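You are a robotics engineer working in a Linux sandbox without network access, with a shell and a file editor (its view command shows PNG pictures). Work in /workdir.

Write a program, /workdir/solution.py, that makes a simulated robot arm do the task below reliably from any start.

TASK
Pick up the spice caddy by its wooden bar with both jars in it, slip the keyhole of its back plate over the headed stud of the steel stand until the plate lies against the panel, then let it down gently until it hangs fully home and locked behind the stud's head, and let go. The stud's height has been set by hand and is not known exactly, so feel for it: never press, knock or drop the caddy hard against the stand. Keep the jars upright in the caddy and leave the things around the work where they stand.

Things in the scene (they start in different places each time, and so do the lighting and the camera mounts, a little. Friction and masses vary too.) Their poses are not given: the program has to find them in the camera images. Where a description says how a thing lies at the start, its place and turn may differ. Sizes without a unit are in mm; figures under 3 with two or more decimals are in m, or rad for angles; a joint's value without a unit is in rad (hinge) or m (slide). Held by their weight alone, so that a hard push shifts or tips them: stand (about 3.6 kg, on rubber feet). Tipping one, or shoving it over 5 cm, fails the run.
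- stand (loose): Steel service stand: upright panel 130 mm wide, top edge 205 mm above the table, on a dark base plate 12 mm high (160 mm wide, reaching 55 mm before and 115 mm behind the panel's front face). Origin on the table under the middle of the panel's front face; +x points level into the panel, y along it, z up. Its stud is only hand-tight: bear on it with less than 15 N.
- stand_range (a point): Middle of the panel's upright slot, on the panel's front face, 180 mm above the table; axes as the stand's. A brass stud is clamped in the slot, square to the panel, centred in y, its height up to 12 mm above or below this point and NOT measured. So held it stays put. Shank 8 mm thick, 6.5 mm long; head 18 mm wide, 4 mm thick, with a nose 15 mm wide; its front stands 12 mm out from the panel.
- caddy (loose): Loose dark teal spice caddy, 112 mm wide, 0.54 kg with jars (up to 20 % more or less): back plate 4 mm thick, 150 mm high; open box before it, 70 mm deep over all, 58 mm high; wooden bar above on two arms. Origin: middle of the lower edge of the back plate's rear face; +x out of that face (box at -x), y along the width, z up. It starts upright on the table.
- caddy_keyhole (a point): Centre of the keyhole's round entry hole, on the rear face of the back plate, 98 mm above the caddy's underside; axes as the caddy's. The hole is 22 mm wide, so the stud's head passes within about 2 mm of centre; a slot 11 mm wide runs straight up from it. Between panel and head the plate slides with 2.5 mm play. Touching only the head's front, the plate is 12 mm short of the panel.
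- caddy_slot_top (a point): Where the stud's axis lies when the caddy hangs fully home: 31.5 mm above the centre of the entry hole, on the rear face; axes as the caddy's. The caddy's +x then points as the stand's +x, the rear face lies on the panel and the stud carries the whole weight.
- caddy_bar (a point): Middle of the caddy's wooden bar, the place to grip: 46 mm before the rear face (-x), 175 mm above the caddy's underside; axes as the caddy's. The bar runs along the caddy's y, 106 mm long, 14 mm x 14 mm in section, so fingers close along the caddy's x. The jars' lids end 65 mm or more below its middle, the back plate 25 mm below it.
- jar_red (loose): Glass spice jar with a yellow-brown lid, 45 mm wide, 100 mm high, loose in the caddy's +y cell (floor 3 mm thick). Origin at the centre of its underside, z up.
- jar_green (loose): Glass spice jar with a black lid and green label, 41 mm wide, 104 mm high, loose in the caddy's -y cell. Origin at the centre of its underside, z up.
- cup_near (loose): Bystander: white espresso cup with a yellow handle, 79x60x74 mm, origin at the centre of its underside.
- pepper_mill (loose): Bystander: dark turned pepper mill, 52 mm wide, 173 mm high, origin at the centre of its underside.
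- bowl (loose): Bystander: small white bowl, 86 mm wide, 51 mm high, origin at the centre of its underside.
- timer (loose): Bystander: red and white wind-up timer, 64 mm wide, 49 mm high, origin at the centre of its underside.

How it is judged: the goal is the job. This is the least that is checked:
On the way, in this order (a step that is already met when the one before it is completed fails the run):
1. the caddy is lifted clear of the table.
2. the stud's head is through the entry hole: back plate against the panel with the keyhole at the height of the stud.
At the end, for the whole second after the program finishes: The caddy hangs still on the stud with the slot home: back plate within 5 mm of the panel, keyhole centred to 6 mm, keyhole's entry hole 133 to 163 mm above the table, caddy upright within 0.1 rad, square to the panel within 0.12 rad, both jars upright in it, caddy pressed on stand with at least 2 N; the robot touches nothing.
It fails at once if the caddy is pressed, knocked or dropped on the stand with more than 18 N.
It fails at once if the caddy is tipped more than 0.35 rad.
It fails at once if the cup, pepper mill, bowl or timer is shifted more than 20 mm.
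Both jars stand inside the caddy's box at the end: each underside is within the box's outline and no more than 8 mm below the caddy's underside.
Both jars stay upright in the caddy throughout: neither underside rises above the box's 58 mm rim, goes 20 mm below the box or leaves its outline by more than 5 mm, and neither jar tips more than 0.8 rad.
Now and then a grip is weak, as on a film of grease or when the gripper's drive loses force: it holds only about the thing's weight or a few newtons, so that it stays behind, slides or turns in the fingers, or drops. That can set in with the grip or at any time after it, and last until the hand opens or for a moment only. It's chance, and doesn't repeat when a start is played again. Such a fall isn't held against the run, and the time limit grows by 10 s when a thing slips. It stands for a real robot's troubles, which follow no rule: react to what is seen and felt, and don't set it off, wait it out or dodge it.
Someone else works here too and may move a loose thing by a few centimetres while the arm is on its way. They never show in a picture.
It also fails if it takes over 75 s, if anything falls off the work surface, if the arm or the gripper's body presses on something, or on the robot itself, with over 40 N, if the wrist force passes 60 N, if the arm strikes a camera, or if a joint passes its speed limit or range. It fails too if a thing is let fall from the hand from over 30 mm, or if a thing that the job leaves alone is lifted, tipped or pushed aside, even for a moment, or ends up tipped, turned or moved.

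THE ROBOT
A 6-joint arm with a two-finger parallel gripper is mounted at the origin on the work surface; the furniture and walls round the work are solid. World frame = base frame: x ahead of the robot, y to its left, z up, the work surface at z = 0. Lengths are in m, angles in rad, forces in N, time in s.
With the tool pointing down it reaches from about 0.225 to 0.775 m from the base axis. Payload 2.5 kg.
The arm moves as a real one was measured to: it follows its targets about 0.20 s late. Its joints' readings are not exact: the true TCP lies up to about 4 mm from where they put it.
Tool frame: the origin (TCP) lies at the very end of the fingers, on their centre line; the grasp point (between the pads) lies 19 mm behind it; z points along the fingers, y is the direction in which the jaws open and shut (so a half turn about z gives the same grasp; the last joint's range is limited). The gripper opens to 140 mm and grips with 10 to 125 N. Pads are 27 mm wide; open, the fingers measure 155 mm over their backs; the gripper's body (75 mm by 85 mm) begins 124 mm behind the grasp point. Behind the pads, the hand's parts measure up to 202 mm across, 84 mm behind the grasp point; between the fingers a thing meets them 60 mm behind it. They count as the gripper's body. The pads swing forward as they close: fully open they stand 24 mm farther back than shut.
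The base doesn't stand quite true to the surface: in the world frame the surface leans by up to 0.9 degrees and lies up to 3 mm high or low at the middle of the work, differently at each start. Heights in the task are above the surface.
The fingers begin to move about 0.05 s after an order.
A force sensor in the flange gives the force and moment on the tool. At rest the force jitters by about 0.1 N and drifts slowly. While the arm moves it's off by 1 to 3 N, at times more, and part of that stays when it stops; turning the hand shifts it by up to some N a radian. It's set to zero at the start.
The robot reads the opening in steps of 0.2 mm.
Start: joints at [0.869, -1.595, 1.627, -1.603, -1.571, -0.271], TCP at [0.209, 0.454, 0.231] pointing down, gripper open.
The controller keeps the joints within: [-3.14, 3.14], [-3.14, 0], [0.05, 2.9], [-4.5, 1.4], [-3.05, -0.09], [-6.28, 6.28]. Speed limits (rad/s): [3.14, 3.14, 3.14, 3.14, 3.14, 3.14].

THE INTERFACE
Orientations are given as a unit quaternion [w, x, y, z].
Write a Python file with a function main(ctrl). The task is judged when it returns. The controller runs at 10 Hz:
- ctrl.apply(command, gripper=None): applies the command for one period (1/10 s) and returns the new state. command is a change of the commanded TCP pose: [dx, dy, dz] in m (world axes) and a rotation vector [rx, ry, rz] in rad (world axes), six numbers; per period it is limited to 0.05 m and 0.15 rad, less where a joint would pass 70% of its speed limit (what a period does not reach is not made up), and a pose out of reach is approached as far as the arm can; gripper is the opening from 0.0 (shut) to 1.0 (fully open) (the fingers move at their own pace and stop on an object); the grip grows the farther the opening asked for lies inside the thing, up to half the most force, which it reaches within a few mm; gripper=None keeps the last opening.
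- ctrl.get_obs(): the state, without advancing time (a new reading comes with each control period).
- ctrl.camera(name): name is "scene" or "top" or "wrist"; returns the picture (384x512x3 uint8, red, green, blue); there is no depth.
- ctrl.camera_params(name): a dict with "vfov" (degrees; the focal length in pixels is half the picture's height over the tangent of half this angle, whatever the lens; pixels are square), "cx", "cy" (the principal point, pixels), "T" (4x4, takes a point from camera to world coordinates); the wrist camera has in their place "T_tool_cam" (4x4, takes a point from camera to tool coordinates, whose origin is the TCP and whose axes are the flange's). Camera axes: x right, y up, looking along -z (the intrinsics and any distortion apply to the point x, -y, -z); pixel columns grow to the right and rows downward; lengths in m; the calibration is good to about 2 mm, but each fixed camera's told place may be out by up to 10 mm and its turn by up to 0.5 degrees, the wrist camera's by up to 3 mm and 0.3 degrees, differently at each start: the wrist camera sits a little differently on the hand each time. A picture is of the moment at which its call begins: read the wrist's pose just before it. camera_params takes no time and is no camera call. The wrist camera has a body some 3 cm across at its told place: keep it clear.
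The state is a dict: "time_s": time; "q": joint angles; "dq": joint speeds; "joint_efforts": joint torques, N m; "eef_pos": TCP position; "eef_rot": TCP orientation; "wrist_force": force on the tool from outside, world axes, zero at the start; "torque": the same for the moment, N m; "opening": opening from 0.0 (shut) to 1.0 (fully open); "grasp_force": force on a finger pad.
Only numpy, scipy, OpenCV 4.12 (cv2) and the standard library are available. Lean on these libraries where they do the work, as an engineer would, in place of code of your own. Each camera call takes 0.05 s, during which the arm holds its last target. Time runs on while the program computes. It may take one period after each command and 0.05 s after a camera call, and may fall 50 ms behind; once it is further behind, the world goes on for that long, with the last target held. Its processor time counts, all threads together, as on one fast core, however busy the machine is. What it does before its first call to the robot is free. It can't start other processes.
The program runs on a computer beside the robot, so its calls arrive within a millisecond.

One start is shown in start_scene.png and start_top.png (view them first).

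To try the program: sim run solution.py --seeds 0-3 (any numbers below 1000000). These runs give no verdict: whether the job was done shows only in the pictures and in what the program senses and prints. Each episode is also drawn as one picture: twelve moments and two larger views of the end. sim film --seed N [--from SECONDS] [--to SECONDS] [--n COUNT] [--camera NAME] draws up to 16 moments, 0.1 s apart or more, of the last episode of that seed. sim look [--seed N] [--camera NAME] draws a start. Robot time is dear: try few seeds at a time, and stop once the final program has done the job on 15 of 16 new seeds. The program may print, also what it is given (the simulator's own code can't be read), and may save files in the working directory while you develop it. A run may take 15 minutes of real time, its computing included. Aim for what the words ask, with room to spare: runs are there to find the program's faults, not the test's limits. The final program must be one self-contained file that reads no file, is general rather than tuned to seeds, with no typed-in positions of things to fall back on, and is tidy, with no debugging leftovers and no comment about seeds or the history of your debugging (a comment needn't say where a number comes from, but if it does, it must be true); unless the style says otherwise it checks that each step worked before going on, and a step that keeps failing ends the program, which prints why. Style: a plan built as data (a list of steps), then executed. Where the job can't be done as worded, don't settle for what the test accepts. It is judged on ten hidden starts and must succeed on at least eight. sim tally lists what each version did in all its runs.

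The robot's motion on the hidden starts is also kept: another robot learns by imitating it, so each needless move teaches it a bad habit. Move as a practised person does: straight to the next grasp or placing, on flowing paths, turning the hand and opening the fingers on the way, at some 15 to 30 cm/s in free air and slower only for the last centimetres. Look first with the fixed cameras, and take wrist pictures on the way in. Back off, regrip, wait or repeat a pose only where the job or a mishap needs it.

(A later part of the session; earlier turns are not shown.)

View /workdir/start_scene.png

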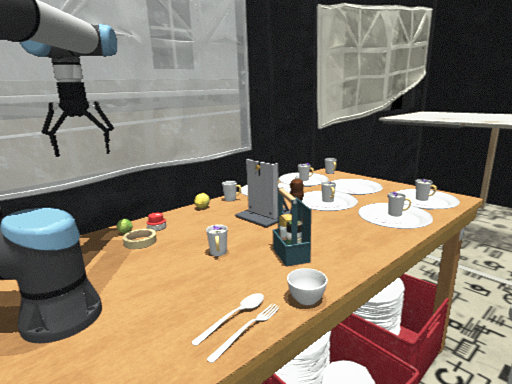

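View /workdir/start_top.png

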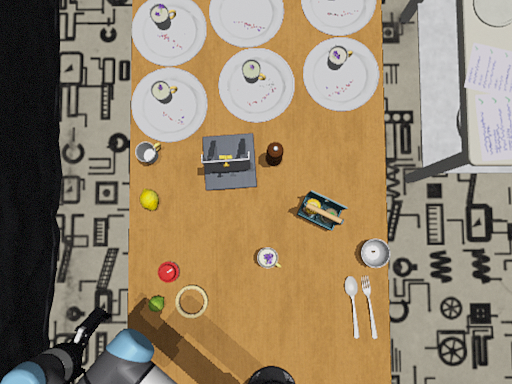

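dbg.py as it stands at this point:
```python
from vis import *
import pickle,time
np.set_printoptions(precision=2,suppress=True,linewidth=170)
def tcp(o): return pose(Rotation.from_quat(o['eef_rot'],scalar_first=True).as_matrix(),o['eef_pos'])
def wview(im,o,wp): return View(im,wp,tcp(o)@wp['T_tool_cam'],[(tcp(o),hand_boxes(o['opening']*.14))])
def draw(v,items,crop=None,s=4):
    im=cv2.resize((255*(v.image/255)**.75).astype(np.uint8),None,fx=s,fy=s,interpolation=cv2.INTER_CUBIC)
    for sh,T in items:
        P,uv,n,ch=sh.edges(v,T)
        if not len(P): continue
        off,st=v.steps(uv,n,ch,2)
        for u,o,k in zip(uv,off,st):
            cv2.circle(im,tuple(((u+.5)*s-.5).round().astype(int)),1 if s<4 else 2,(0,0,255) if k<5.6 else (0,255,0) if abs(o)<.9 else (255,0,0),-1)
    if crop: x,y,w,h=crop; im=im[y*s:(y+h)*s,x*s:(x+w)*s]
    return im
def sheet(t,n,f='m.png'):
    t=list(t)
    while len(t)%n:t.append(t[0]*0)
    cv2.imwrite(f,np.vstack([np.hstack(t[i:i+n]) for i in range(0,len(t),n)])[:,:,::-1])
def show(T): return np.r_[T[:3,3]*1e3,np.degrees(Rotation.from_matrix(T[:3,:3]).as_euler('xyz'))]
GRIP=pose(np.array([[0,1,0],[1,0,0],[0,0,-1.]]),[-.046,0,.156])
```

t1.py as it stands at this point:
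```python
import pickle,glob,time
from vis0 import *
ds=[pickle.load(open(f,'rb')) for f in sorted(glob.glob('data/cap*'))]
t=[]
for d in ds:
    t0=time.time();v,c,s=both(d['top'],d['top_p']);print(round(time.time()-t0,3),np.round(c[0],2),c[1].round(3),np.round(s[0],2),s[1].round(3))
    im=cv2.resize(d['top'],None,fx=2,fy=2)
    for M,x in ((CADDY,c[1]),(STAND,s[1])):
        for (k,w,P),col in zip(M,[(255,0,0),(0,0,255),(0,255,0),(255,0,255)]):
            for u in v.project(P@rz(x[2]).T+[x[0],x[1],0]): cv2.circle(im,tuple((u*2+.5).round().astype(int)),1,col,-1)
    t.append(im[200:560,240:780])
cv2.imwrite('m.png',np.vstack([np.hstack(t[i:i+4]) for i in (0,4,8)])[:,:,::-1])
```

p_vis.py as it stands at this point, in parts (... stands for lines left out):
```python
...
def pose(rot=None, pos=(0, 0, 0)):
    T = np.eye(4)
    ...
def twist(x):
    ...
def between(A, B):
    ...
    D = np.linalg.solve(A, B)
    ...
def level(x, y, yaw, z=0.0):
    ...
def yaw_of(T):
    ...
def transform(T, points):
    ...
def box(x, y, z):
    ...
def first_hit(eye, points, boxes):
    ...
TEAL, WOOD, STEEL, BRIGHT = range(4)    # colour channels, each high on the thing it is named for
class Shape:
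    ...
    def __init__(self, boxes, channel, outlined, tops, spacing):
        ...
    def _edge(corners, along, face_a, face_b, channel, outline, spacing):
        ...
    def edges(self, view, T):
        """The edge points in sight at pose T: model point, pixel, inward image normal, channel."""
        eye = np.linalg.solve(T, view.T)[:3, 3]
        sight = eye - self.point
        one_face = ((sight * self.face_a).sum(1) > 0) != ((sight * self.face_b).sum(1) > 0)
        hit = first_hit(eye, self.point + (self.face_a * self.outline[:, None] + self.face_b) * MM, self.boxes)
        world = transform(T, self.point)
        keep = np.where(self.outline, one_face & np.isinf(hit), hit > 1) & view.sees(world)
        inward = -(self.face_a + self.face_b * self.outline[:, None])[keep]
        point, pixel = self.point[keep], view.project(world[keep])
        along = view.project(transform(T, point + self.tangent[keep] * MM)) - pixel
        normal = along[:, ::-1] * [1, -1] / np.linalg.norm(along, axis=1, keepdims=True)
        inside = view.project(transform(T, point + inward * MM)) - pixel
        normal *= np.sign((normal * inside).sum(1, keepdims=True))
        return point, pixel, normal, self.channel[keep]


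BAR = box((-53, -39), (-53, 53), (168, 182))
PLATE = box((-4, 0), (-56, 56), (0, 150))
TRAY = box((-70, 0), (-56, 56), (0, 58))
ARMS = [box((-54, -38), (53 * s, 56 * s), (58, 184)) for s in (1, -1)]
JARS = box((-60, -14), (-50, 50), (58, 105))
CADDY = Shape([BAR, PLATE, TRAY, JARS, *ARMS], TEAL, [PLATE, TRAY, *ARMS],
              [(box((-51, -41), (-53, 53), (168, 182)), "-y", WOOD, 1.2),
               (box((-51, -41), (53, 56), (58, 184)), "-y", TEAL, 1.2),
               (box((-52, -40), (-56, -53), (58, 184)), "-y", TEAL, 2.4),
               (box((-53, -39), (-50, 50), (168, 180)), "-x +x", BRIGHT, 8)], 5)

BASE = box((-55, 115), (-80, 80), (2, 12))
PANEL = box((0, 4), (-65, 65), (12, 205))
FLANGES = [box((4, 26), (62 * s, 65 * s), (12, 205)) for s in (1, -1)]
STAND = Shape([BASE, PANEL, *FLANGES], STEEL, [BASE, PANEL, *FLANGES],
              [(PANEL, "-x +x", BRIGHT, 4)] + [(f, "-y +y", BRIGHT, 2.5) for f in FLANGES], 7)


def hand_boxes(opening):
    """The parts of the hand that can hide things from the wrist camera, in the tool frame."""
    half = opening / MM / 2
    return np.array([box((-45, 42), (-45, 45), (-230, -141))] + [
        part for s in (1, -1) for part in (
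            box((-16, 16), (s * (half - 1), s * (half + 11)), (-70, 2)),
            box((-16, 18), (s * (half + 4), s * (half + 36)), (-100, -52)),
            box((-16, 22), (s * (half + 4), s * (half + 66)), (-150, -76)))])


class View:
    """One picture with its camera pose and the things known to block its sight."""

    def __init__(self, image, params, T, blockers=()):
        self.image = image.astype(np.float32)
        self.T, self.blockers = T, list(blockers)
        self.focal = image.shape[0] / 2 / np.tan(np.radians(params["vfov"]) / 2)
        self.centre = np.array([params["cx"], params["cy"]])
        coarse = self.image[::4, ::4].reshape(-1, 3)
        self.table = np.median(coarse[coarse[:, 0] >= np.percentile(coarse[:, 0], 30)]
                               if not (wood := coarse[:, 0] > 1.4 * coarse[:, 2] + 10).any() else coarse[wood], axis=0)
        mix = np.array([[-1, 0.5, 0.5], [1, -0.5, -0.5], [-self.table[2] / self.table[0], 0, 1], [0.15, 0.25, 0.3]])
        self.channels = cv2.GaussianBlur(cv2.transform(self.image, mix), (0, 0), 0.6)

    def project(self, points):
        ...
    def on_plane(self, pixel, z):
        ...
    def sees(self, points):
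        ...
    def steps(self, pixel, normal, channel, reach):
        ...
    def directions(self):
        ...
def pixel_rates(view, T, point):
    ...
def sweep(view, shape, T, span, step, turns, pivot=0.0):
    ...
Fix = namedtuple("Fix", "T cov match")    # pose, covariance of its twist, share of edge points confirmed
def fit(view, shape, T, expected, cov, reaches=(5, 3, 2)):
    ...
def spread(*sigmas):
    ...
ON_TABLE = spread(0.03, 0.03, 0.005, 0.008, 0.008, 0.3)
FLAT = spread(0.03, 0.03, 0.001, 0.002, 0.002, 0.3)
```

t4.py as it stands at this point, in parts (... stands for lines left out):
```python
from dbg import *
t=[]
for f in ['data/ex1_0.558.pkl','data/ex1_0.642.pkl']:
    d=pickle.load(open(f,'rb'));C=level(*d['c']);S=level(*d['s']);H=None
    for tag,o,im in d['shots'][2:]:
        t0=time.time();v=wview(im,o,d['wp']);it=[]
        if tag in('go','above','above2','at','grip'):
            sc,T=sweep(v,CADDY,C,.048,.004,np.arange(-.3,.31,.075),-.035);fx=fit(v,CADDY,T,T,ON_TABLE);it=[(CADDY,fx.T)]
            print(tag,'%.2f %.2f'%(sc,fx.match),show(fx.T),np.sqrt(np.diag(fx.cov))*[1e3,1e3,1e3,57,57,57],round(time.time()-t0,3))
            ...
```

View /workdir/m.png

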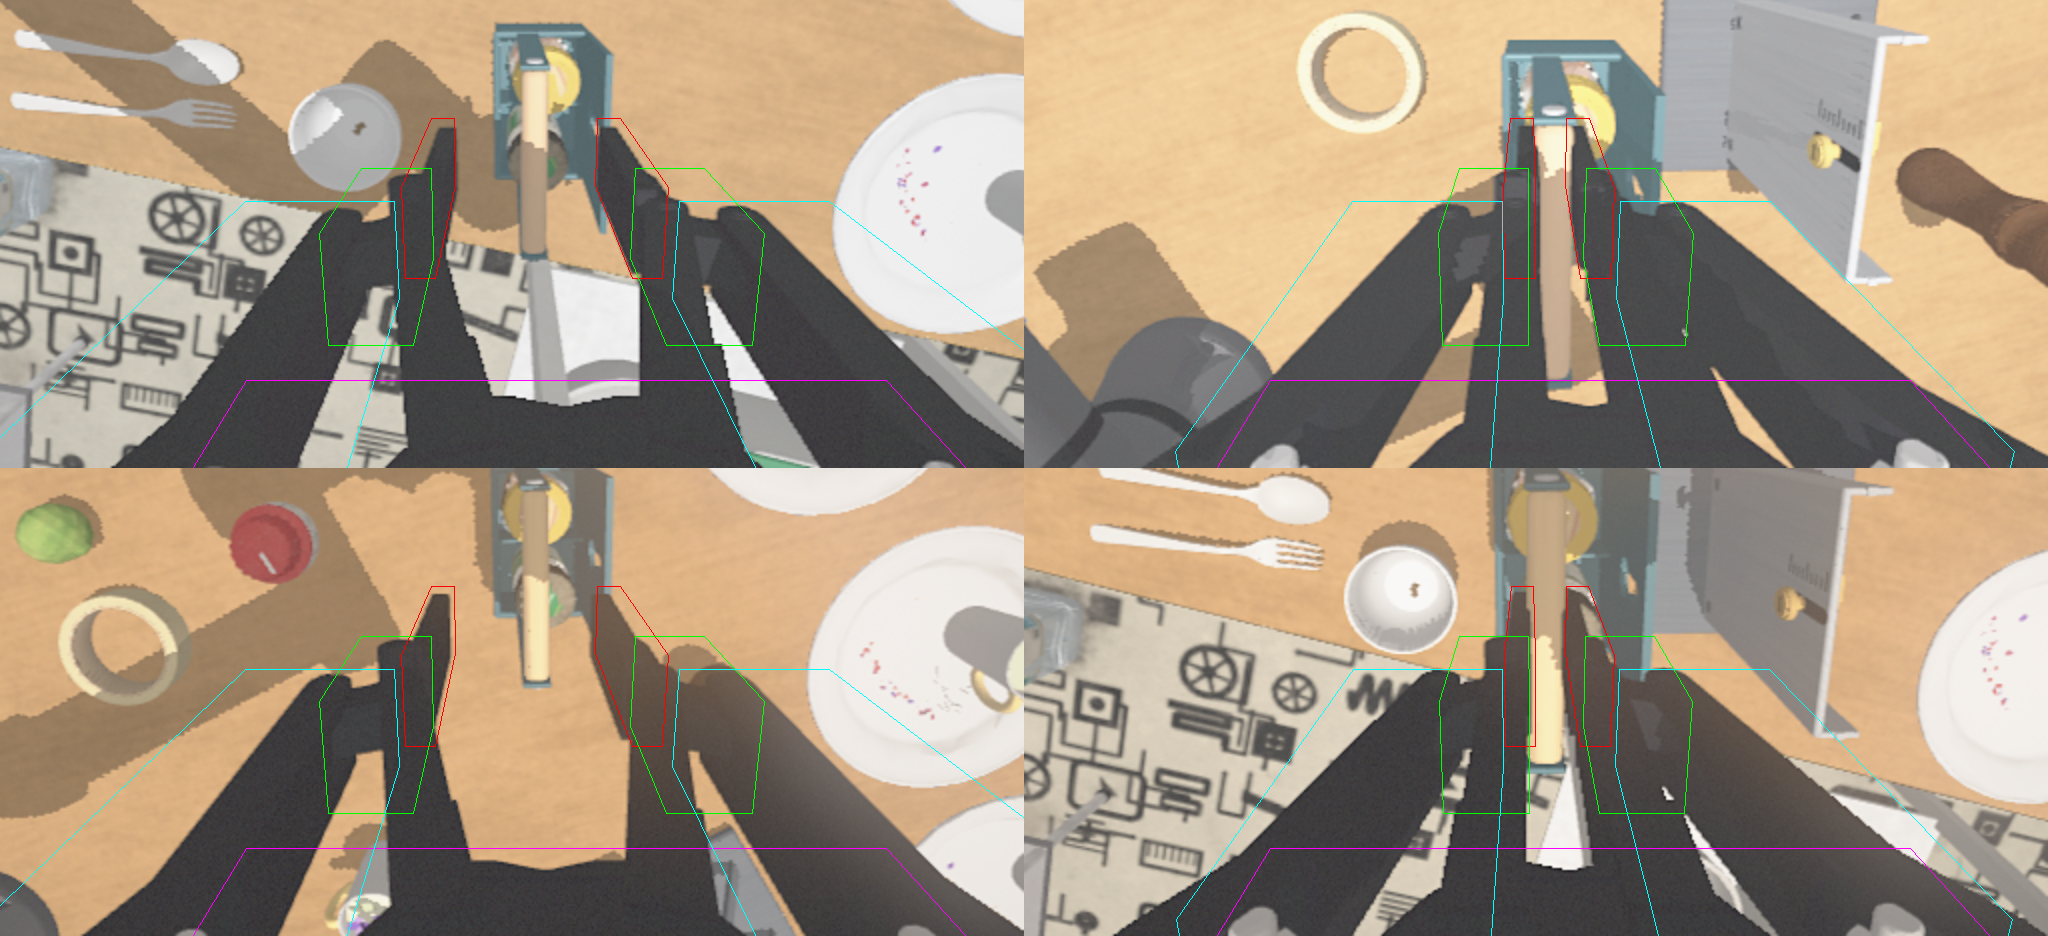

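```bash
cd /workdir; python3 - <<'E'
s=open('p_vis.py').read()
a=s.index("    return np.array([box((-45, 42)");b=s.index("class View")
s=s[:a]+'''    return np.array([box((-20, 19), (-45, 45), (-230, -154))] + [
        part for s in (1, -1) for part in (
            box((-15, 14), (s * (half + 1), s * (half + 10)), (-70, 1)),
            box((-15, 15), (s * (half + 3), s * (half + 17)), (-100, -58)),
            box((-15, 14), (s * (half + 10), s * (0.6 * half + 43)), (-160, -80)))])


'''+s[b:]
s+='''
STUD_RANGE = 0.180 + np.arange(-14, 14.1, 1.0) * MM
STUD_RINGS = np.array([[-x, r * np.cos(a), r * np.sin(a)] for x, r in ((6.5, 9), (10.5, 9), (12, 7.5))
                       for a in np.linspace(0, 2 * np.pi, 32, endpoint=False)]) * MM


def sight_stud(view, stand):
    """The stud's place on the panel (y, z in the stand's frame) and its covariance, or None."""
    middle = pose(pos=(0, 0, STUD_RANGE.mean()))
    if not view.sees(transform(stand @ middle, STUD_RINGS[::8])).all():
        return None
    hull = cv2.convexHull(view.project(transform(stand @ middle, STUD_RINGS)).astype(np.float32), returnPoints=False)
    rim = STUD_RINGS[hull[:, 0]]
    pixel = view.project(transform(stand @ middle, rim))
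    chord = np.roll(pixel, -1, 0) - np.roll(pixel, 1, 0)
    normal = chord[:, ::-1] * [1, -1] / np.linalg.norm(chord, axis=1, keepdims=True)
    normal *= np.sign(((pixel.mean(0) - pixel) * normal).sum(1, keepdims=True))
    shank = view.project(transform(stand @ middle, np.zeros(3))) - pixel.mean(0)
    free = normal @ shank > -0.75 * np.linalg.norm(shank)
    rim, normal = rim[free], normal[free]
    tried = view.project(transform(stand, rim + STUD_RANGE[:, None, None] * [0, 0, 1])).astype(np.float32)
    score = (cv2.remap(view.directions[WOOD], tried, None, cv2.INTER_LINEAR) * normal).sum(2).mean(1)
    if score.max() < 0.3:
        return None
    place = np.array([0, 0, STUD_RANGE[score.argmax()]])
    prior = np.linalg.inv(spread(0.001, 0.01))
    for reach in (2, 1.5, 1.5):
        offset, steepness = view.steps(view.project(transform(stand, rim + place)), normal, WOOD, reach)
        J = np.einsum("ni,nij->nj", normal, pixel_rates(view, stand, rim + place))[:, 1:3]
        weight = np.clip(steepness / 8 - 0.4, 0, 1) / (1 + offset ** 2)
        info = prior + J.T @ (weight[:, None] * J)
        place[1:] += np.linalg.solve(info, J.T @ (weight * offset) - prior @ [place[1], 0])
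    return place[1:], np.linalg.inv(info)
'''
open('p_vis.py','w').write(s)
E
cat head.py p_vis.py > vis.py
cat > t4.py <<'E'
from dbg import *
from collections import defaultdict
t=[];res=defaultdict(list)
def acc(nm,v,sh,T):
    P,uv,n,ch=sh.edges(v,T)
    if len(P)<30:return
    off,st=v.steps(uv,n,ch,2)
    for p,o,k,c in zip(P,off,st,ch):
        i=np.where((sh.point==p).all(1)&(sh.channel==c))[0][0]
        key=(nm,c,tuple('*' if sh.tangent[i][a] else int(round(p[a]*1e3)) for a in range(3)))
        if k>6:res[key].append(o)
for f in ['data/ex1_0.558.pkl','data/ex1_0.642.pkl']:
    d=pickle.load(open(f,'rb'));C=level(*d['c']);S=level(*d['s']);H=None
    for tag,o,im in d['shots'][2:]:
        t0=time.time();v=wview(im,o,d['wp']);it=[]
        if tag in('go','above','above2','at','grip'):
            sc,T=sweep(v,CADDY,C,.048,.004,np.arange(-.3,.31,.075),-.035);fx=fit(v,CADDY,T,T,ON_TABLE);it=[(CADDY,fx.T)]
            print(tag,'%.2f %.2f'%(sc,fx.match),show(fx.T),np.sqrt(np.diag(fx.cov))*[1e3,1e3,1e3,57,57,57],round(time.time()-t0,3))
            H=np.linalg.inv(tcp(o))@fx.T;acc('c',v,CADDY,fx.T)
        else:
            fx=fit(v,CADDY,tcp(o)@H,tcp(o)@H,spread(.005,.005,.005,.03,.03,.03));it=[(CADDY,fx.T)]
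            print(tag,'held %.2f'%fx.match,show(GRIP@np.linalg.inv(tcp(o))@fx.T@pose(pos=[0,0,.098])),end=' | ')
            v2=wview(im,o,d['wp']);v2.blockers.append((fx.T,CADDY.boxes))
            sc,T=sweep(v2,STAND,S,.048,.004,np.arange(-.3,.31,.075));fx=fit(v2,STAND,T,T,ON_TABLE);it+=[(STAND,fx.T)];acc('s',v2,STAND,fx.T)
            st=sight_stud(v2,fx.T)
            print('%.2f %.2f'%(sc,fx.match),show(fx.T@pose(pos=[0,0,.18])),None if st is None else (st[0]*1e3,np.sqrt(np.diag(st[1]))*1e3,transform(fx.T,np.r_[0,st[0]])*1e3))
        if tag in('above','at','s60'): t.append(draw(v,it,(215,130,230,230)))
sheet([t[0],t[2],t[4],t[5]],2)
for k in sorted(res,key=str):
    if len(res[k])>15:print(k,len(res[k]),'%.2f %.2f'%(np.median(res[k]),np.std(res[k])))
E
python3 t4.py
```

View /workdir/m.png

```text
go -1.00 0.00 [ 626.36 -197.72    0.      0.      0.     15.47] [30.   30.    5.    0.46  0.46 17.1 ] 0.104
go 0.62 0.77 [ 625.62 -200.12    1.37   -0.02   -0.08   13.44] [0.43 2.02 3.86 0.31 0.35 0.54] 0.189
go 0.72 0.94 [ 624.64 -200.32    1.08    0.14   -0.1    13.44] [0.39 0.48 1.14 0.17 0.21 0.25] 0.201
above 0.68 0.98 [ 624.45 -200.67    1.74    0.02   -0.09   13.28] [0.38 0.4  1.2  0.16 0.2  0.23] 0.192
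above2 0.67 0.94 [ 624.53 -200.42    1.08    0.22   -0.04   13.41] [0.36 0.35 0.81 0.14 0.2  0.21] 0.202
at 0.61 0.94 [ 624.34 -200.28    3.54    0.06   -0.07   13.53] [0.33 0.33 1.35 0.14 0.2  0.2 ] 0.207
grip 0.59 0.83 [ 619.47 -200.41    3.22    0.14   -0.11   15.03] [0.43 0.4  1.87 0.16 0.23 0.47] 0.179
lift held 0.82 [  0.06 -32.3  101.41   0.19  -0.41  -0.43] | 0.73 0.00 [555.79 146.35 180.     0.     0.   -17.37] None
carry held 0.82 [  0.06 -32.37 101.15   0.2   -0.36  -0.45] | 0.74 1.00 [553.65 145.17 179.99   0.01  -0.02 -16.21] None
carry held 0.82 [  0.   -32.34 101.47   0.19  -0.42  -0.49] | 0.75 1.00 [553.85 144.62 180.09   0.01  -0.01 -16.33] None
carry held 0.84 [  0.58 -32.33  99.85   0.25  -0.25   0.01] | 0.73 0.93 [553.97 142.29 180.6    0.37   0.15 -16.32] None
carry held 0.85 [  0.62 -32.16 100.07   0.22  -0.29   0.13] | 0.70 0.88 [554.06 141.59 183.08   0.47   0.3  -16.44] (array([ -0.31, 184.3 ]), array([0.37, 1.59]), array([553.98, 141.24, 187.38]))
carry held 0.85 [  0.53 -32.25  99.98   0.22  -0.26   0.01] | 0.53 0.92 [554.43 141.22 183.26   0.67   0.46 -16.32] (array([ -0.23, 180.5 ]), array([0.32, 0.76]), array([554.37, 140.99, 183.76]))
carry held 0.83 [  0.38 -32.43 100.07   0.23  -0.25  -0.26] | 0.58 0.93 [554.38 141.   183.85   0.82   0.07 -16.28] (array([ -0.32, 180.49]), array([0.34, 0.62]), array([554.29, 140.68, 184.34]))
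s90 held 0.82 [  0.41 -32.51  99.8    0.23  -0.23  -0.28] | 0.60 0.89 [554.61 140.69 183.26   0.85   0.13 -16.3 ] (array([ -0.34, 180.54]), array([0.34, 0.59]), array([554.51, 140.36, 183.8 ]))
s60 held 0.83 [  0.45 -32.5   99.7    0.23  -0.21  -0.24] | 0.47 0.84 [554.17 140.64 183.53   0.81   0.6  -16.38] (array([ -0.27, 180.92]), array([0.36, 0.63]), array([554.09, 140.36, 184.44]))
s40 held 0.83 [  0.48 -32.37 100.     0.22  -0.25  -0.15] | 0.49 0.92 [555.14 139.77 180.67   0.86   0.54 -16.3 ] (array([ -1.12, 180.1 ]), array([0.4 , 0.77]), array([554.83, 138.69, 180.75]))
go 0.77 0.96 [664.45 236.38  -0.42  -0.09   0.53 -14.43] [0.54 0.36 0.9  0.15 0.22 0.32] 0.178
go 0.78 1.00 [663.74 236.09   1.97  -0.06   0.41 -14.1 ] [0.55 0.39 2.11 0.16 0.27 0.32] 0.169
go 0.77 0.99 [663.54 235.39   0.02   0.03   0.63 -14.17] [0.31 0.34 1.12 0.15 0.15 0.27] 0.165
above 0.72 0.96 [663.52 235.39   1.11  -0.08   0.56 -14.09] [0.38 0.31 1.2  0.15 0.19 0.24] 0.18
above2 0.68 0.94 [663.17 235.56   0.46  -0.03   0.71 -13.96] [0.38 0.27 0.87 0.12 0.17 0.24] 0.198
at 0.67 0.89 [662.97 234.99  -0.21   0.06   0.82 -14.52] [0.35 0.23 0.6  0.11 0.16 0.19] 0.17
grip 0.69 0.98 [661.78 234.92   0.15   0.06   0.59 -15.06] [0.41 0.23 0.63 0.11 0.19 0.27] 0.165
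lift held 0.98 [-3.27  2.49 94.94 -0.11  0.88 -0.23] | -1.00 0.00 [ 642.15 -174.22  180.      0.      0.     15.47] None
carry held 0.98 [-3.24  2.5  94.96 -0.09  0.85 -0.22] | -1.00 0.00 [ 642.15 -174.22  180.      0.      0.     15.47] None
carry held 0.99 [-3.23  2.45 94.78 -0.05  0.91 -0.17] | -1.00 0.00 [ 642.15 -174.22  180.      0.      0.     15.47] None
carry held 0.95 [-3.22  2.46 94.68 -0.04  1.01 -0.08] | -1.00 0.00 [ 642.15 -174.22  180.      0.      0.     15.47] None
carry held 0.99 [-3.27  2.4  94.76 -0.03  0.95 -0.18] | 0.58 0.75 [ 645.4  -190.05  183.66   -0.01   -0.04   15.4 ] None
carry held 0.95 [-3.16  2.35 94.47 -0.01  1.05 -0.21] | 0.63 0.95 [ 651.32 -190.66  176.18    0.15    0.65   15.48] None
carry held 0.81 [-3.22  2.42 94.41 -0.07  1.07 -0.08] | 0.67 0.92 [ 649.64 -189.45  180.4     0.05    0.78   15.71] (array([ -0.14, 177.54]), array([0.4 , 0.71]), array([ 649.65, -189.59,  177.95]))
s90 held 0.90 [-3.24  2.46 94.72 -0.08  0.95 -0.2 ] | 0.69 0.93 [ 649.96 -189.38  179.84    0.09    0.78   15.77] (array([ -0.23, 177.42]), array([0.36, 0.65]), array([ 649.99, -189.61,  177.26]))
s60 held 0.68 [-3.32  2.19 94.32 -0.12  1.19 -0.36] | 0.66 0.90 [ 649.62 -189.41  180.      0.05    0.78   15.72] (array([ -0.24, 177.26]), array([0.38, 0.76]), array([ 649.65, -189.65,  177.26]))
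s40 held 0.60 [-3.32  2.23 94.44 -0.13  1.12 -0.34] | 0.60 0.96 [ 650.46 -189.36  177.19    0.05    0.71   15.65] (array([ -0.93, 177.24]), array([0.48, 1.14]), array([ 650.68, -190.27,  174.44]))
('c', np.int64(0), ('*', -56, 184)) 72 0.21 0.17
('c', np.int64(0), ('*', -56, 58)) 24 -1.41 0.28
('c', np.int64(0), ('*', 53, 184)) 104 -0.04 0.12
('c', np.int64(0), ('*', 56, 0)) 174 0.03 0.18
('c', np.int64(0), (-38, -53, '*')) 59 0.05 0.57
('c', np.int64(0), (-4, -56, '*')) 124 0.14 0.48
('c', np.int64(0), (-54, -56, '*')) 156 0.12 0.36
('c', np.int64(0), (-70, '*', 0)) 84 -0.09 0.20
('c', np.int64(0), (-70, '*', 58)) 187 -0.57 0.19
('c', np.int64(0), (-70, -56, '*')) 33 -0.03 0.25
('c', np.int64(0), (-70, 56, '*')) 99 0.33 0.18
('c', np.int64(0), (0, '*', 150)) 154 -0.15 0.20
('c', np.int64(0), (0, 56, '*')) 492 -0.01 0.13
('s', np.int64(2), ('*', -65, 205)) 21 -0.54 0.50
('s', np.int64(2), ('*', -80, 12)) 80 0.41 0.42
('s', np.int64(2), ('*', -80, 2)) 68 0.03 0.15
('s', np.int64(2), ('*', 62, 205)) 19 -0.29 0.34
('s', np.int64(2), ('*', 80, 12)) 48 0.04 0.21
('s', np.int64(2), ('*', 80, 2)) 219 0.02 0.19
('s', np.int64(2), (-55, '*', 12)) 30 -0.07 0.46
('s', np.int64(2), (-55, '*', 2)) 79 0.33 0.43
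('s', np.int64(2), (0, -65, '*')) 129 0.21 0.26
('s', np.int64(2), (0, 65, '*')) 19 0.20 0.19
('s', np.int64(2), (115, '*', 12)) 262 0.10 0.42
('s', np.int64(2), (26, -62, '*')) 43 1.60 0.87
('s', np.int64(2), (26, 65, '*')) 34 0.44 0.28
('s', np.int64(2), (4, '*', 205)) 73 -0.30 0.12
('s', np.int64(3), ('*', -62, 205)) 65 0.04 0.28
('s', np.int64(3), ('*', -65, 205)) 64 -0.44 0.43
('s', np.int64(3), ('*', 62, 205)) 84 0.01 0.42
('s', np.int64(3), ('*', 65, 205)) 78 -0.40 0.29
('s', np.int64(3), (0, '*', 205)) 316 -0.21 0.21
('s', np.int64(3), (4, '*', 205)) 310 -0.13 0.21
```

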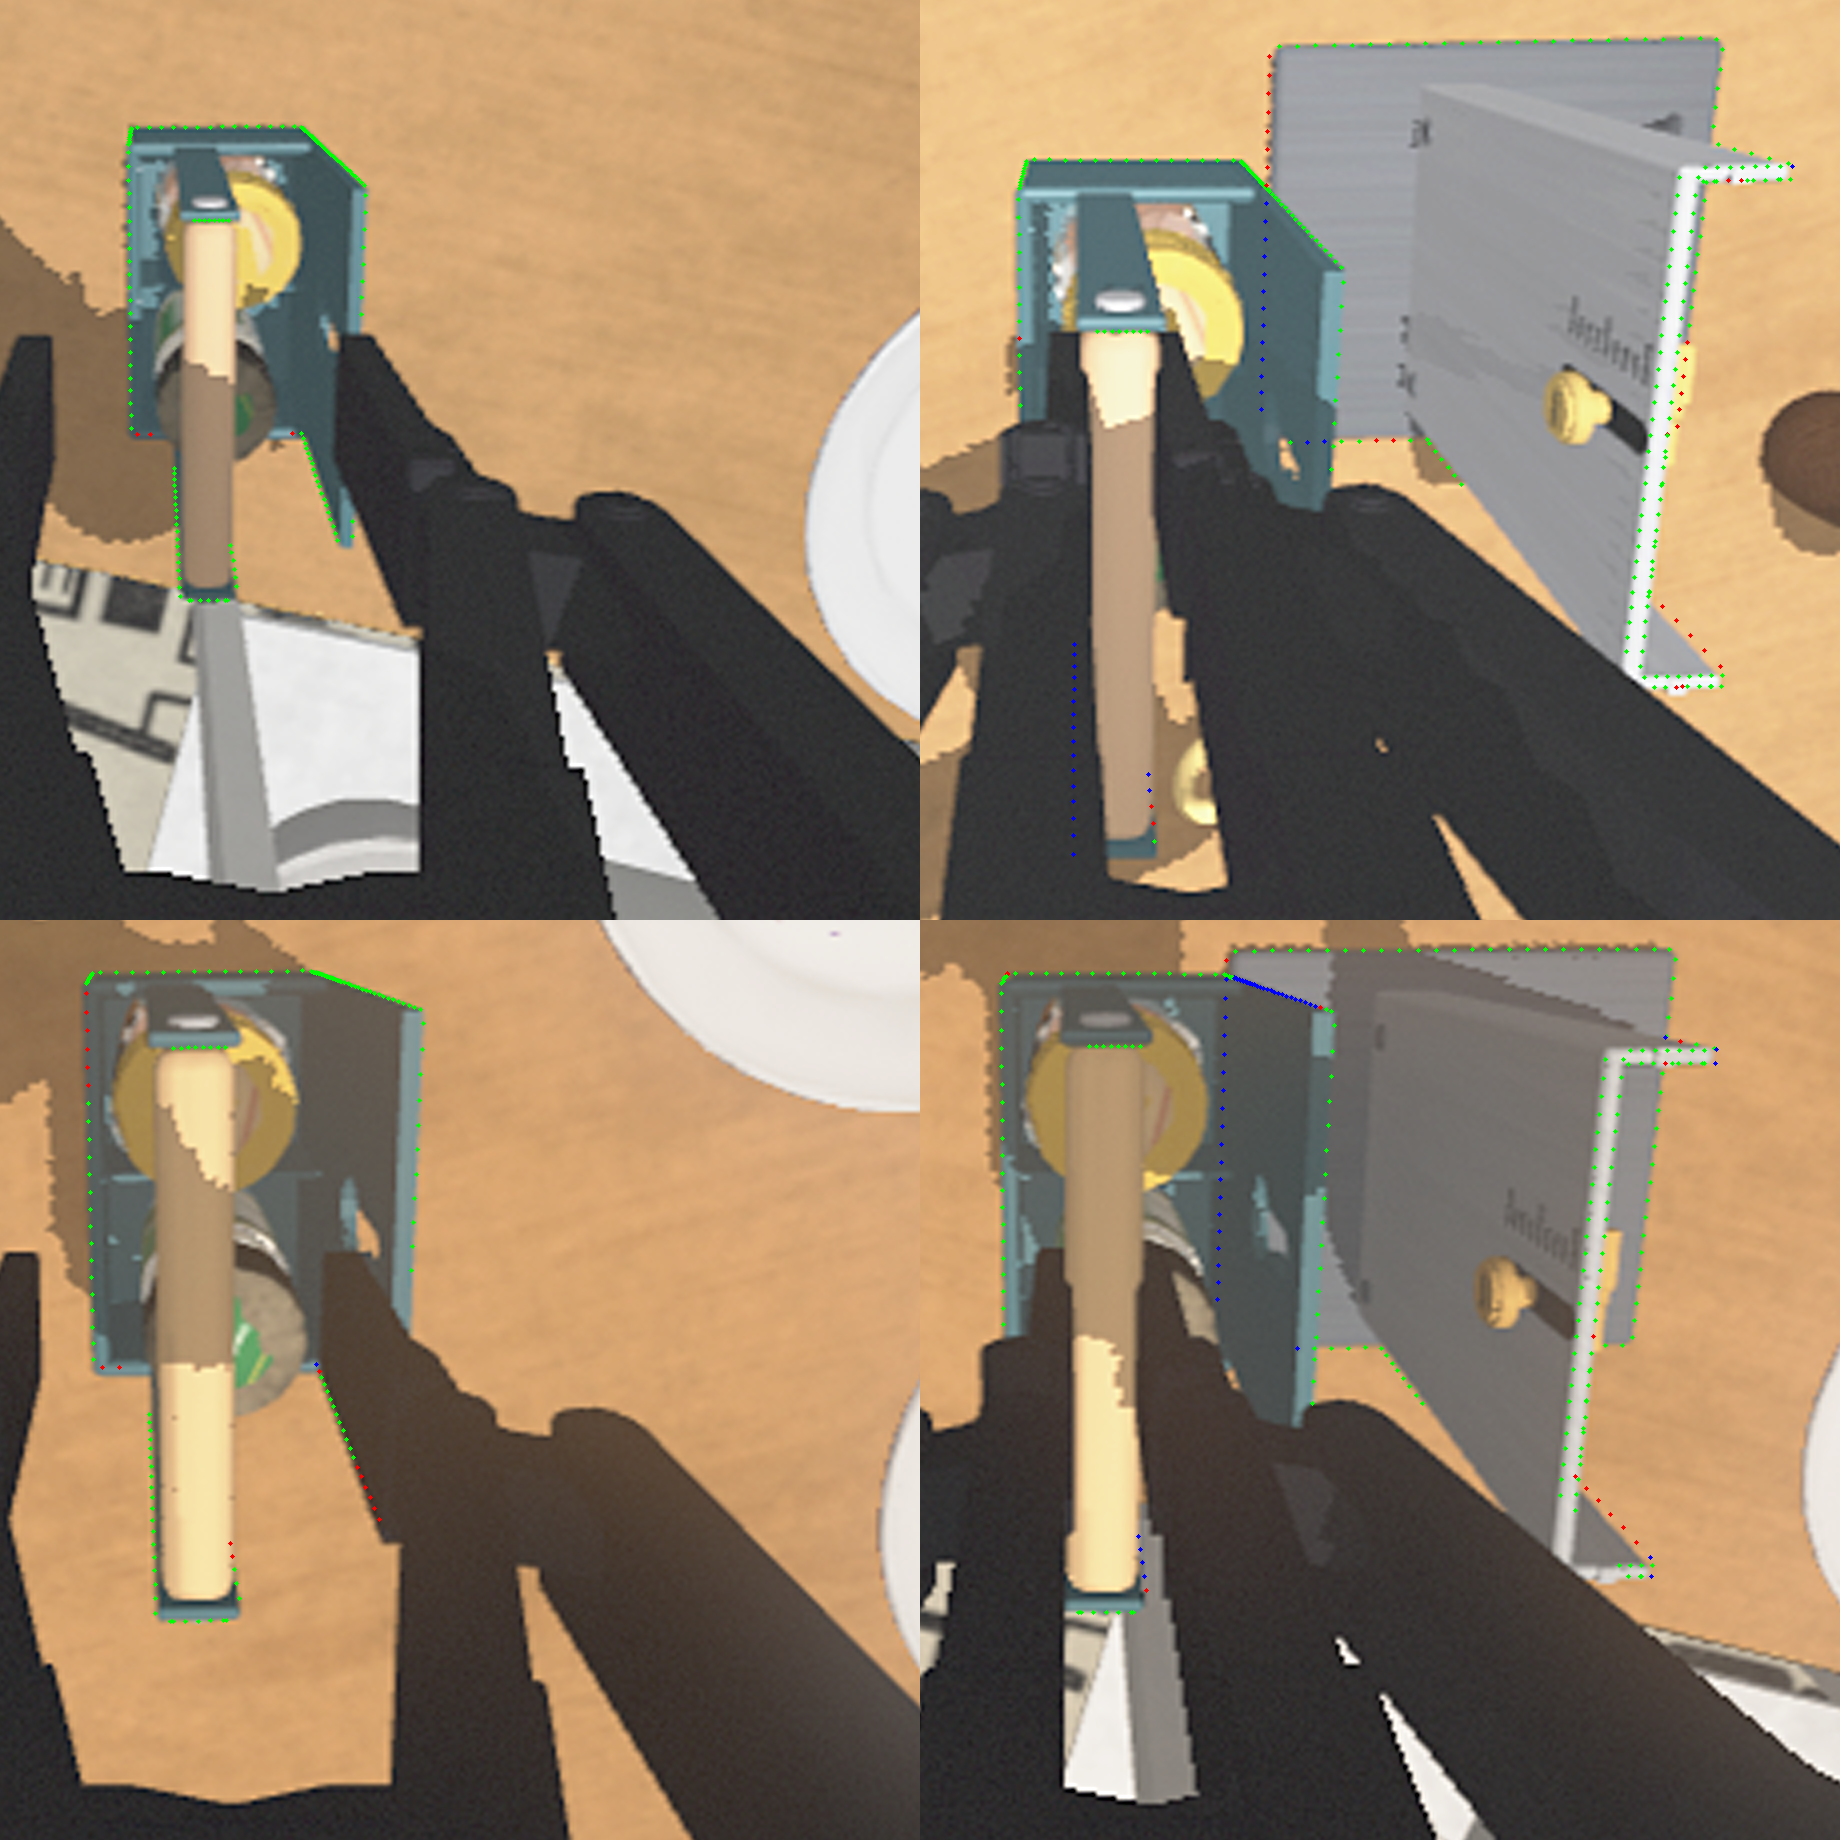

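```bash
cd /workdir; cat > p_head.py <<'E'
"""Hang the spice caddy on the stand's stud.

The top camera finds the caddy, the stand and the pepper mill.  On the way, the wrist camera fits
box models to their edges; it sees the held caddy and the stud in one picture, so the errors of
camera and arm largely cancel.  Threading and lowering are done by feel.  PLAN, at the end of the
file, lists the steps and says where to resume after each kind of mishap.
"""
from collections import Counter, namedtuple
from functools import cached_property

import cv2
import numpy as np
from scipy.spatial.transform import Rotation

MM = 1e-3
PERIOD = 0.1
FULL_OPENING = 0.140


E
python3 - <<'E'
s=open('/workdir/p_vis.py').read()
s=s.replace('''        hit = first_hit(eye, self.point + (self.face_a * self.outline[:, None] + self.face_b) * MM, self.boxes)
''','''        beside = np.where(self.outline[:, None], self.face_a, -0.1 * self.face_a) + self.face_b
        hit = first_hit(eye, self.point + beside * MM, self.boxes)
''')
s=s.replace("(s * (half + 3), s * (half + 17)), (-100, -58))","(s * (half + 3), s * (half + 17)), (-125, -58))")
s=s.replace("box((4, 26), (62","box((4, 24), (62")
a=s.index("        coarse = self.image[::4");b=s.index("        mix =")
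s=s[:a]+'''        sample = self.image[::6, ::6].reshape(-1, 3)
        warmth = sample[:, 0] / (sample[:, 2] + 10)
        self.table = np.median(sample[warmth >= min(1.3, np.percentile(warmth, 90))], axis=0)
'''+s[b:]
s+='''

class Track:
    """A pose estimate that successive fixes refine, or replace when the thing has moved."""

    def __init__(self, T, cov):
        self.T, self.cov = T, cov

    def loosen(self, cov):
        self.cov = self.cov + cov

    def fuse(self, fix):
        gain = self.cov @ np.linalg.inv(self.cov + fix.cov)
        self.T = self.T @ twist(gain @ between(self.T, fix.T))
        self.cov = self.cov - gain @ self.cov

    def disagrees(self, fix):
        x = between(self.T, fix.T)
        return x @ np.linalg.solve(self.cov + fix.cov + spread(*[0.0007] * 3, *[0.005] * 3), x) > 30


def grid(xs, ys, zs):
    return np.array(np.meshgrid(xs, ys, zs)).reshape(3, -1).T * MM


def frame(x0, x1, y, z):
    """Points round a level rectangle, in mm."""
    return np.vstack([grid([x0, x1], np.linspace(-y, y, 6), z), grid(np.linspace(x0, x1, 6), [-y, y], z)])


# Looks from above: colour class and size in pixels of the blob, its middle, and weighted patches of colour.
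Looks = namedtuple("Looks", "colour size middle patches")
CADDY_WALLS = np.vstack([frame(-66, -4, 52, [50]), grid([-2], np.linspace(-50, 50, 5), [100, 145])])
CADDY_LOOKS = Looks("teal", 30, (-0.03, 0.06), [
    ("teal", 0.5, CADDY_WALLS), ("dark", 0.7, CADDY_WALLS), ("warm", 0.8, frame(-82, 12, 70, [30])),
    ("light", 1.0, grid([-49, -43], np.linspace(-48, 48, 7), [182]))])
STAND_LOOKS = Looks("dark", 50, (0.03, 0.012), [
    ("dark", 1.0, frame(-47, 107, 72, [12])), ("warm", 1.0, frame(-63, 123, 88, [6])),
    ("light", 0.7, grid([2], np.linspace(-62, 62, 13), [205])), ("warm", 0.3, grid([-9, 15], [-3, 3], [180]))])


class Overhead:
    """The top picture, sorted into colour classes."""

    def __init__(self, view):
        self.view = view
        smooth = cv2.GaussianBlur(view.image, (0, 0), 0.8)
        total = smooth.sum(2) + 10
        r, g, b = cv2.split(smooth / total[..., None])
        tr, tg, tb = view.table / (view.table.sum() + 10)
        brightness = total / (view.table.sum() + 10)
        warm = np.clip(((r - b) / (tr - tb) - 0.25) / 0.3, 0, 1)
        dark = (1 - warm) * np.clip((1.25 - brightness) / 0.3, 0, 1)
        self.bare = (np.abs(r - tr) < 0.07) & (np.abs(g - tg) < 0.03) & (brightness < 1.35) & (brightness > 0.4)
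        self.maps = dict(warm=warm, dark=dark, teal=dark * np.clip((g - r) / 0.05, 0, 1) * (b > r),
                         light=np.clip((brightness - 0.9) / 0.5, 0, 1),
                         brown=np.clip((0.65 - brightness) / 0.2, 0, 1) * np.clip((r / (g + 0.01) - 1) / 0.4, 0, 1))
        _, labels, stats, _ = cv2.connectedComponentsWithStats(self.bare.astype(np.uint8))
        top = cv2.convexHull(cv2.findNonZero(np.uint8(labels == 1 + stats[1:, cv2.CC_STAT_AREA].argmax())))
        angles = np.linspace(-1.2, 1.2, 20)
        arc = np.c_[np.cos(angles), np.sin(angles), 0 * angles]
        reach = view.project(np.vstack([0.87 * arc, 0.25 * arc[::-1]])).astype(np.int32)
        self.workspace = cv2.fillPoly(0 * warm, [top], 1) * cv2.fillPoly(0 * warm, [reach], 1)

    def _score(self, looks, places):
        x, y, yaw = places.T[:, :, None]
        cos, sin, total = np.cos(yaw), np.sin(yaw), 0
        for colour, weight, points in looks.patches:
            px, py, pz = points.T
            world = np.stack([x + cos * px - sin * py, y + sin * px + cos * py, 0 * x + pz], -1)
            pixel = self.view.project(world).astype(np.float32)
            total = total + weight * cv2.remap(self.maps[colour], pixel, None, cv2.INTER_LINEAR).mean(1)
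        return total / sum(patch[1] for patch in looks.patches)

    def find(self, looks):
        """The thing's level pose, or None."""
        blob = cv2.blur(self.maps[looks.colour] * self.workspace, (looks.size, looks.size))
        best_score, best = 0.62, None
        for _ in range(4):
            pixel = cv2.minMaxLoc(blob)[3]
            cv2.circle(blob, pixel, looks.size, 0, -1)
            places = grid(np.linspace(-21, 21, 7), np.linspace(-21, 21, 7), np.arange(-3140, 3140, 157))
            places[:, :2] += self.view.on_plane(pixel, looks.middle[1])[:2]
            places[:, :2] -= looks.middle[0] * np.c_[np.cos(places[:, 2]), np.sin(places[:, 2])]
            for scale in (1, 0.4, 0):
                scores = self._score(looks, places)
                place = places[scores.argmax()]
                places = place + scale * grid(np.linspace(-8, 8, 5), np.linspace(-8, 8, 5), np.linspace(-150, 150, 7))
            if scores.max() > best_score:
                best_score, best = scores.max(), level(*place)
            if best_score > 0.78:
                break
        return best

    def find_mill(self):
        """Where the pepper mill stands, or None."""
        _, strength, _, pixel = cv2.minMaxLoc(cv2.blur(self.maps["brown"] * self.workspace, (15, 15)))
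        return self.view.on_plane(pixel, 0.11)[:2] if strength > 0.25 else None

    def is_bare(self, points):
        pixel = self.view.project(points).astype(np.float32)
        return cv2.remap(self.bare.astype(np.float32), pixel[None], None, cv2.INTER_LINEAR).mean() > 0.98
'''
open('/workdir/p_vis.py','w').write(s)
E
cat p_head.py p_vis.py > vis.py
cat > t1.py <<'E'
from dbg import *
import glob
ds=[pickle.load(open(f,'rb')) for f in sorted(glob.glob('data/cap*'))]
t=[]
for d in ds:
    t0=time.time();v=View(d['top'],d['top_p'],d['top_p']['T']);o=Overhead(v)
    c=o.find(CADDY_LOOKS);s=o.find(STAND_LOOKS);m=o.find_mill();t1=time.time()-t0
    P=lambda T:np.array([[T[0,3],T[1,3],yaw_of(T)]])
    fc=fit(v,CADDY,c,c,FLAT,(3,2));fs=fit(v,STAND,s,s,FLAT,(3,2))
    b=cv2.blur(o.maps['brown']*o.workspace,(15,15));mx=b.max();cv2.circle(b,cv2.minMaxLoc(b)[3],25,0,-1)
    print('%.2f'%t1,o._score(CADDY_LOOKS,P(c)),P(c),'%.2f'%fc.match,between(c,fc.T)[[0,1,5]]*1e3,o._score(STAND_LOOKS,P(s)),P(s),'%.2f'%fs.match,between(s,fs.T)[[0,1,5]]*1e3,m,'%.2f %.2f'%(mx,b.max()))
    v.image[~o.bare]*=.8;v.image[o.bare]=v.image[o.bare]*.5+[0,0,100];v.image[o.workspace==0]*=.6
    im=draw(v,[(CADDY,fc.T),(STAND,fs.T)],None,2);cv2.circle(im,tuple((v.project(np.r_[m,.11])*2).astype(int)),20,(255,0,0))
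    t.append(im[160:660,240:780])
sheet(t[-12:],4)
E
python3 t1.py
```

View /workdir/m.png

```text
0.13 [0.89] [[ 0.66  0.24 -0.26]] 0.92 [-1.37  0.99 -7.27] [0.87] [[ 0.64 -0.18  0.26]] 0.74 [-1.11  0.88  4.55] [0.72 0.07] 0.94 0.22
0.13 [0.92] [[ 0.63 -0.2   0.23]] 0.95 [-0.49 -1.25  0.11] [0.91] [[ 0.56  0.14 -0.31]] 0.93 [-0.31 -0.64 14.61] [0.69 0.  ] 0.86 0.48
0.10 [0.88] [[ 0.62  0.2  -0.23]] 0.94 [ 1.19  2.86 17.82] [0.91] [[ 0.62 -0.22  0.05]] 0.95 [ 0.01 -0.84 -0.17] [ 0.72 -0.05] 0.84 0.67
0.10 [0.81] [[ 0.69 -0.13 -0.18]] 0.99 [ 0.87 -0.6   9.19] [0.9] [[ 0.57  0.22 -0.24]] 0.90 [-0.49  2.84 -1.84] [ 0.73 -0.  ] 0.91 0.38
0.10 [0.83] [[ 0.65  0.19 -0.34]] 0.91 [-0.56  3.98  8.01] [0.86] [[ 0.48 -0.24 -0.13]] 0.78 [-0.53 -0.9  -6.24] [ 0.74 -0.05] 0.93 0.50
0.10 [0.83] [[ 0.51 -0.13 -0.13]] 0.94 [-0.56 -0.74 23.79] [0.87] [[ 0.54  0.18 -0.24]] 0.84 [ -0.87   0.86 -15.55] [ 0.68 -0.04] 0.87 0.14
0.19 [0.75] [[ 0.58 -0.09 -0.27]] 0.98 [ -0.31  -0.9  -19.63] [0.91] [[ 0.48  0.11 -0.07]] 0.94 [-1.4 -1.4 -2.2] [0.69 0.04] 0.73 0.07
0.10 [0.8] [[0.53 0.31 0.52]] 0.89 [  1.87   2.45 -19.95] [0.88] [[ 0.65 -0.12 -0.16]] 0.80 [ 0.15 -2.69 -3.15] [0.76 0.02] 0.96 0.91
0.10 [0.84] [[ 0.66 -0.08 -0.16]] 0.99 [0.78 0.29 3.15] [0.93] [[0.54 0.22 0.18]] 0.93 [-0.46 -2.32 -9.88] [ 0.71 -0.01] 0.90 0.63
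0.19 [0.77] [[0.59 0.21 0.61]] 0.99 [-0.45  0.17 45.9 ] [0.9] [[ 0.51 -0.05  0.16]] 0.92 [-1.21 -0.72  5.53] [0.72 0.01] 0.95 0.17
0.10 [0.87] [[ 0.61 -0.12  0.65]] 1.00 [ 0.4   0.69 12.54] [0.9] [[ 0.65  0.07 -0.21]] 0.85 [-1.75  0.42 -8.73] [ 0.73 -0.05] 0.82 0.04
0.10 [0.87] [[ 0.53 -0.05 -0.07]] 0.98 [-0.2  -0.78  1.41] [0.92] [[ 0.66  0.18 -0.28]] 0.95 [-0.51 -0.93  1.27] [ 0.7  -0.01] 0.95 0.20
```

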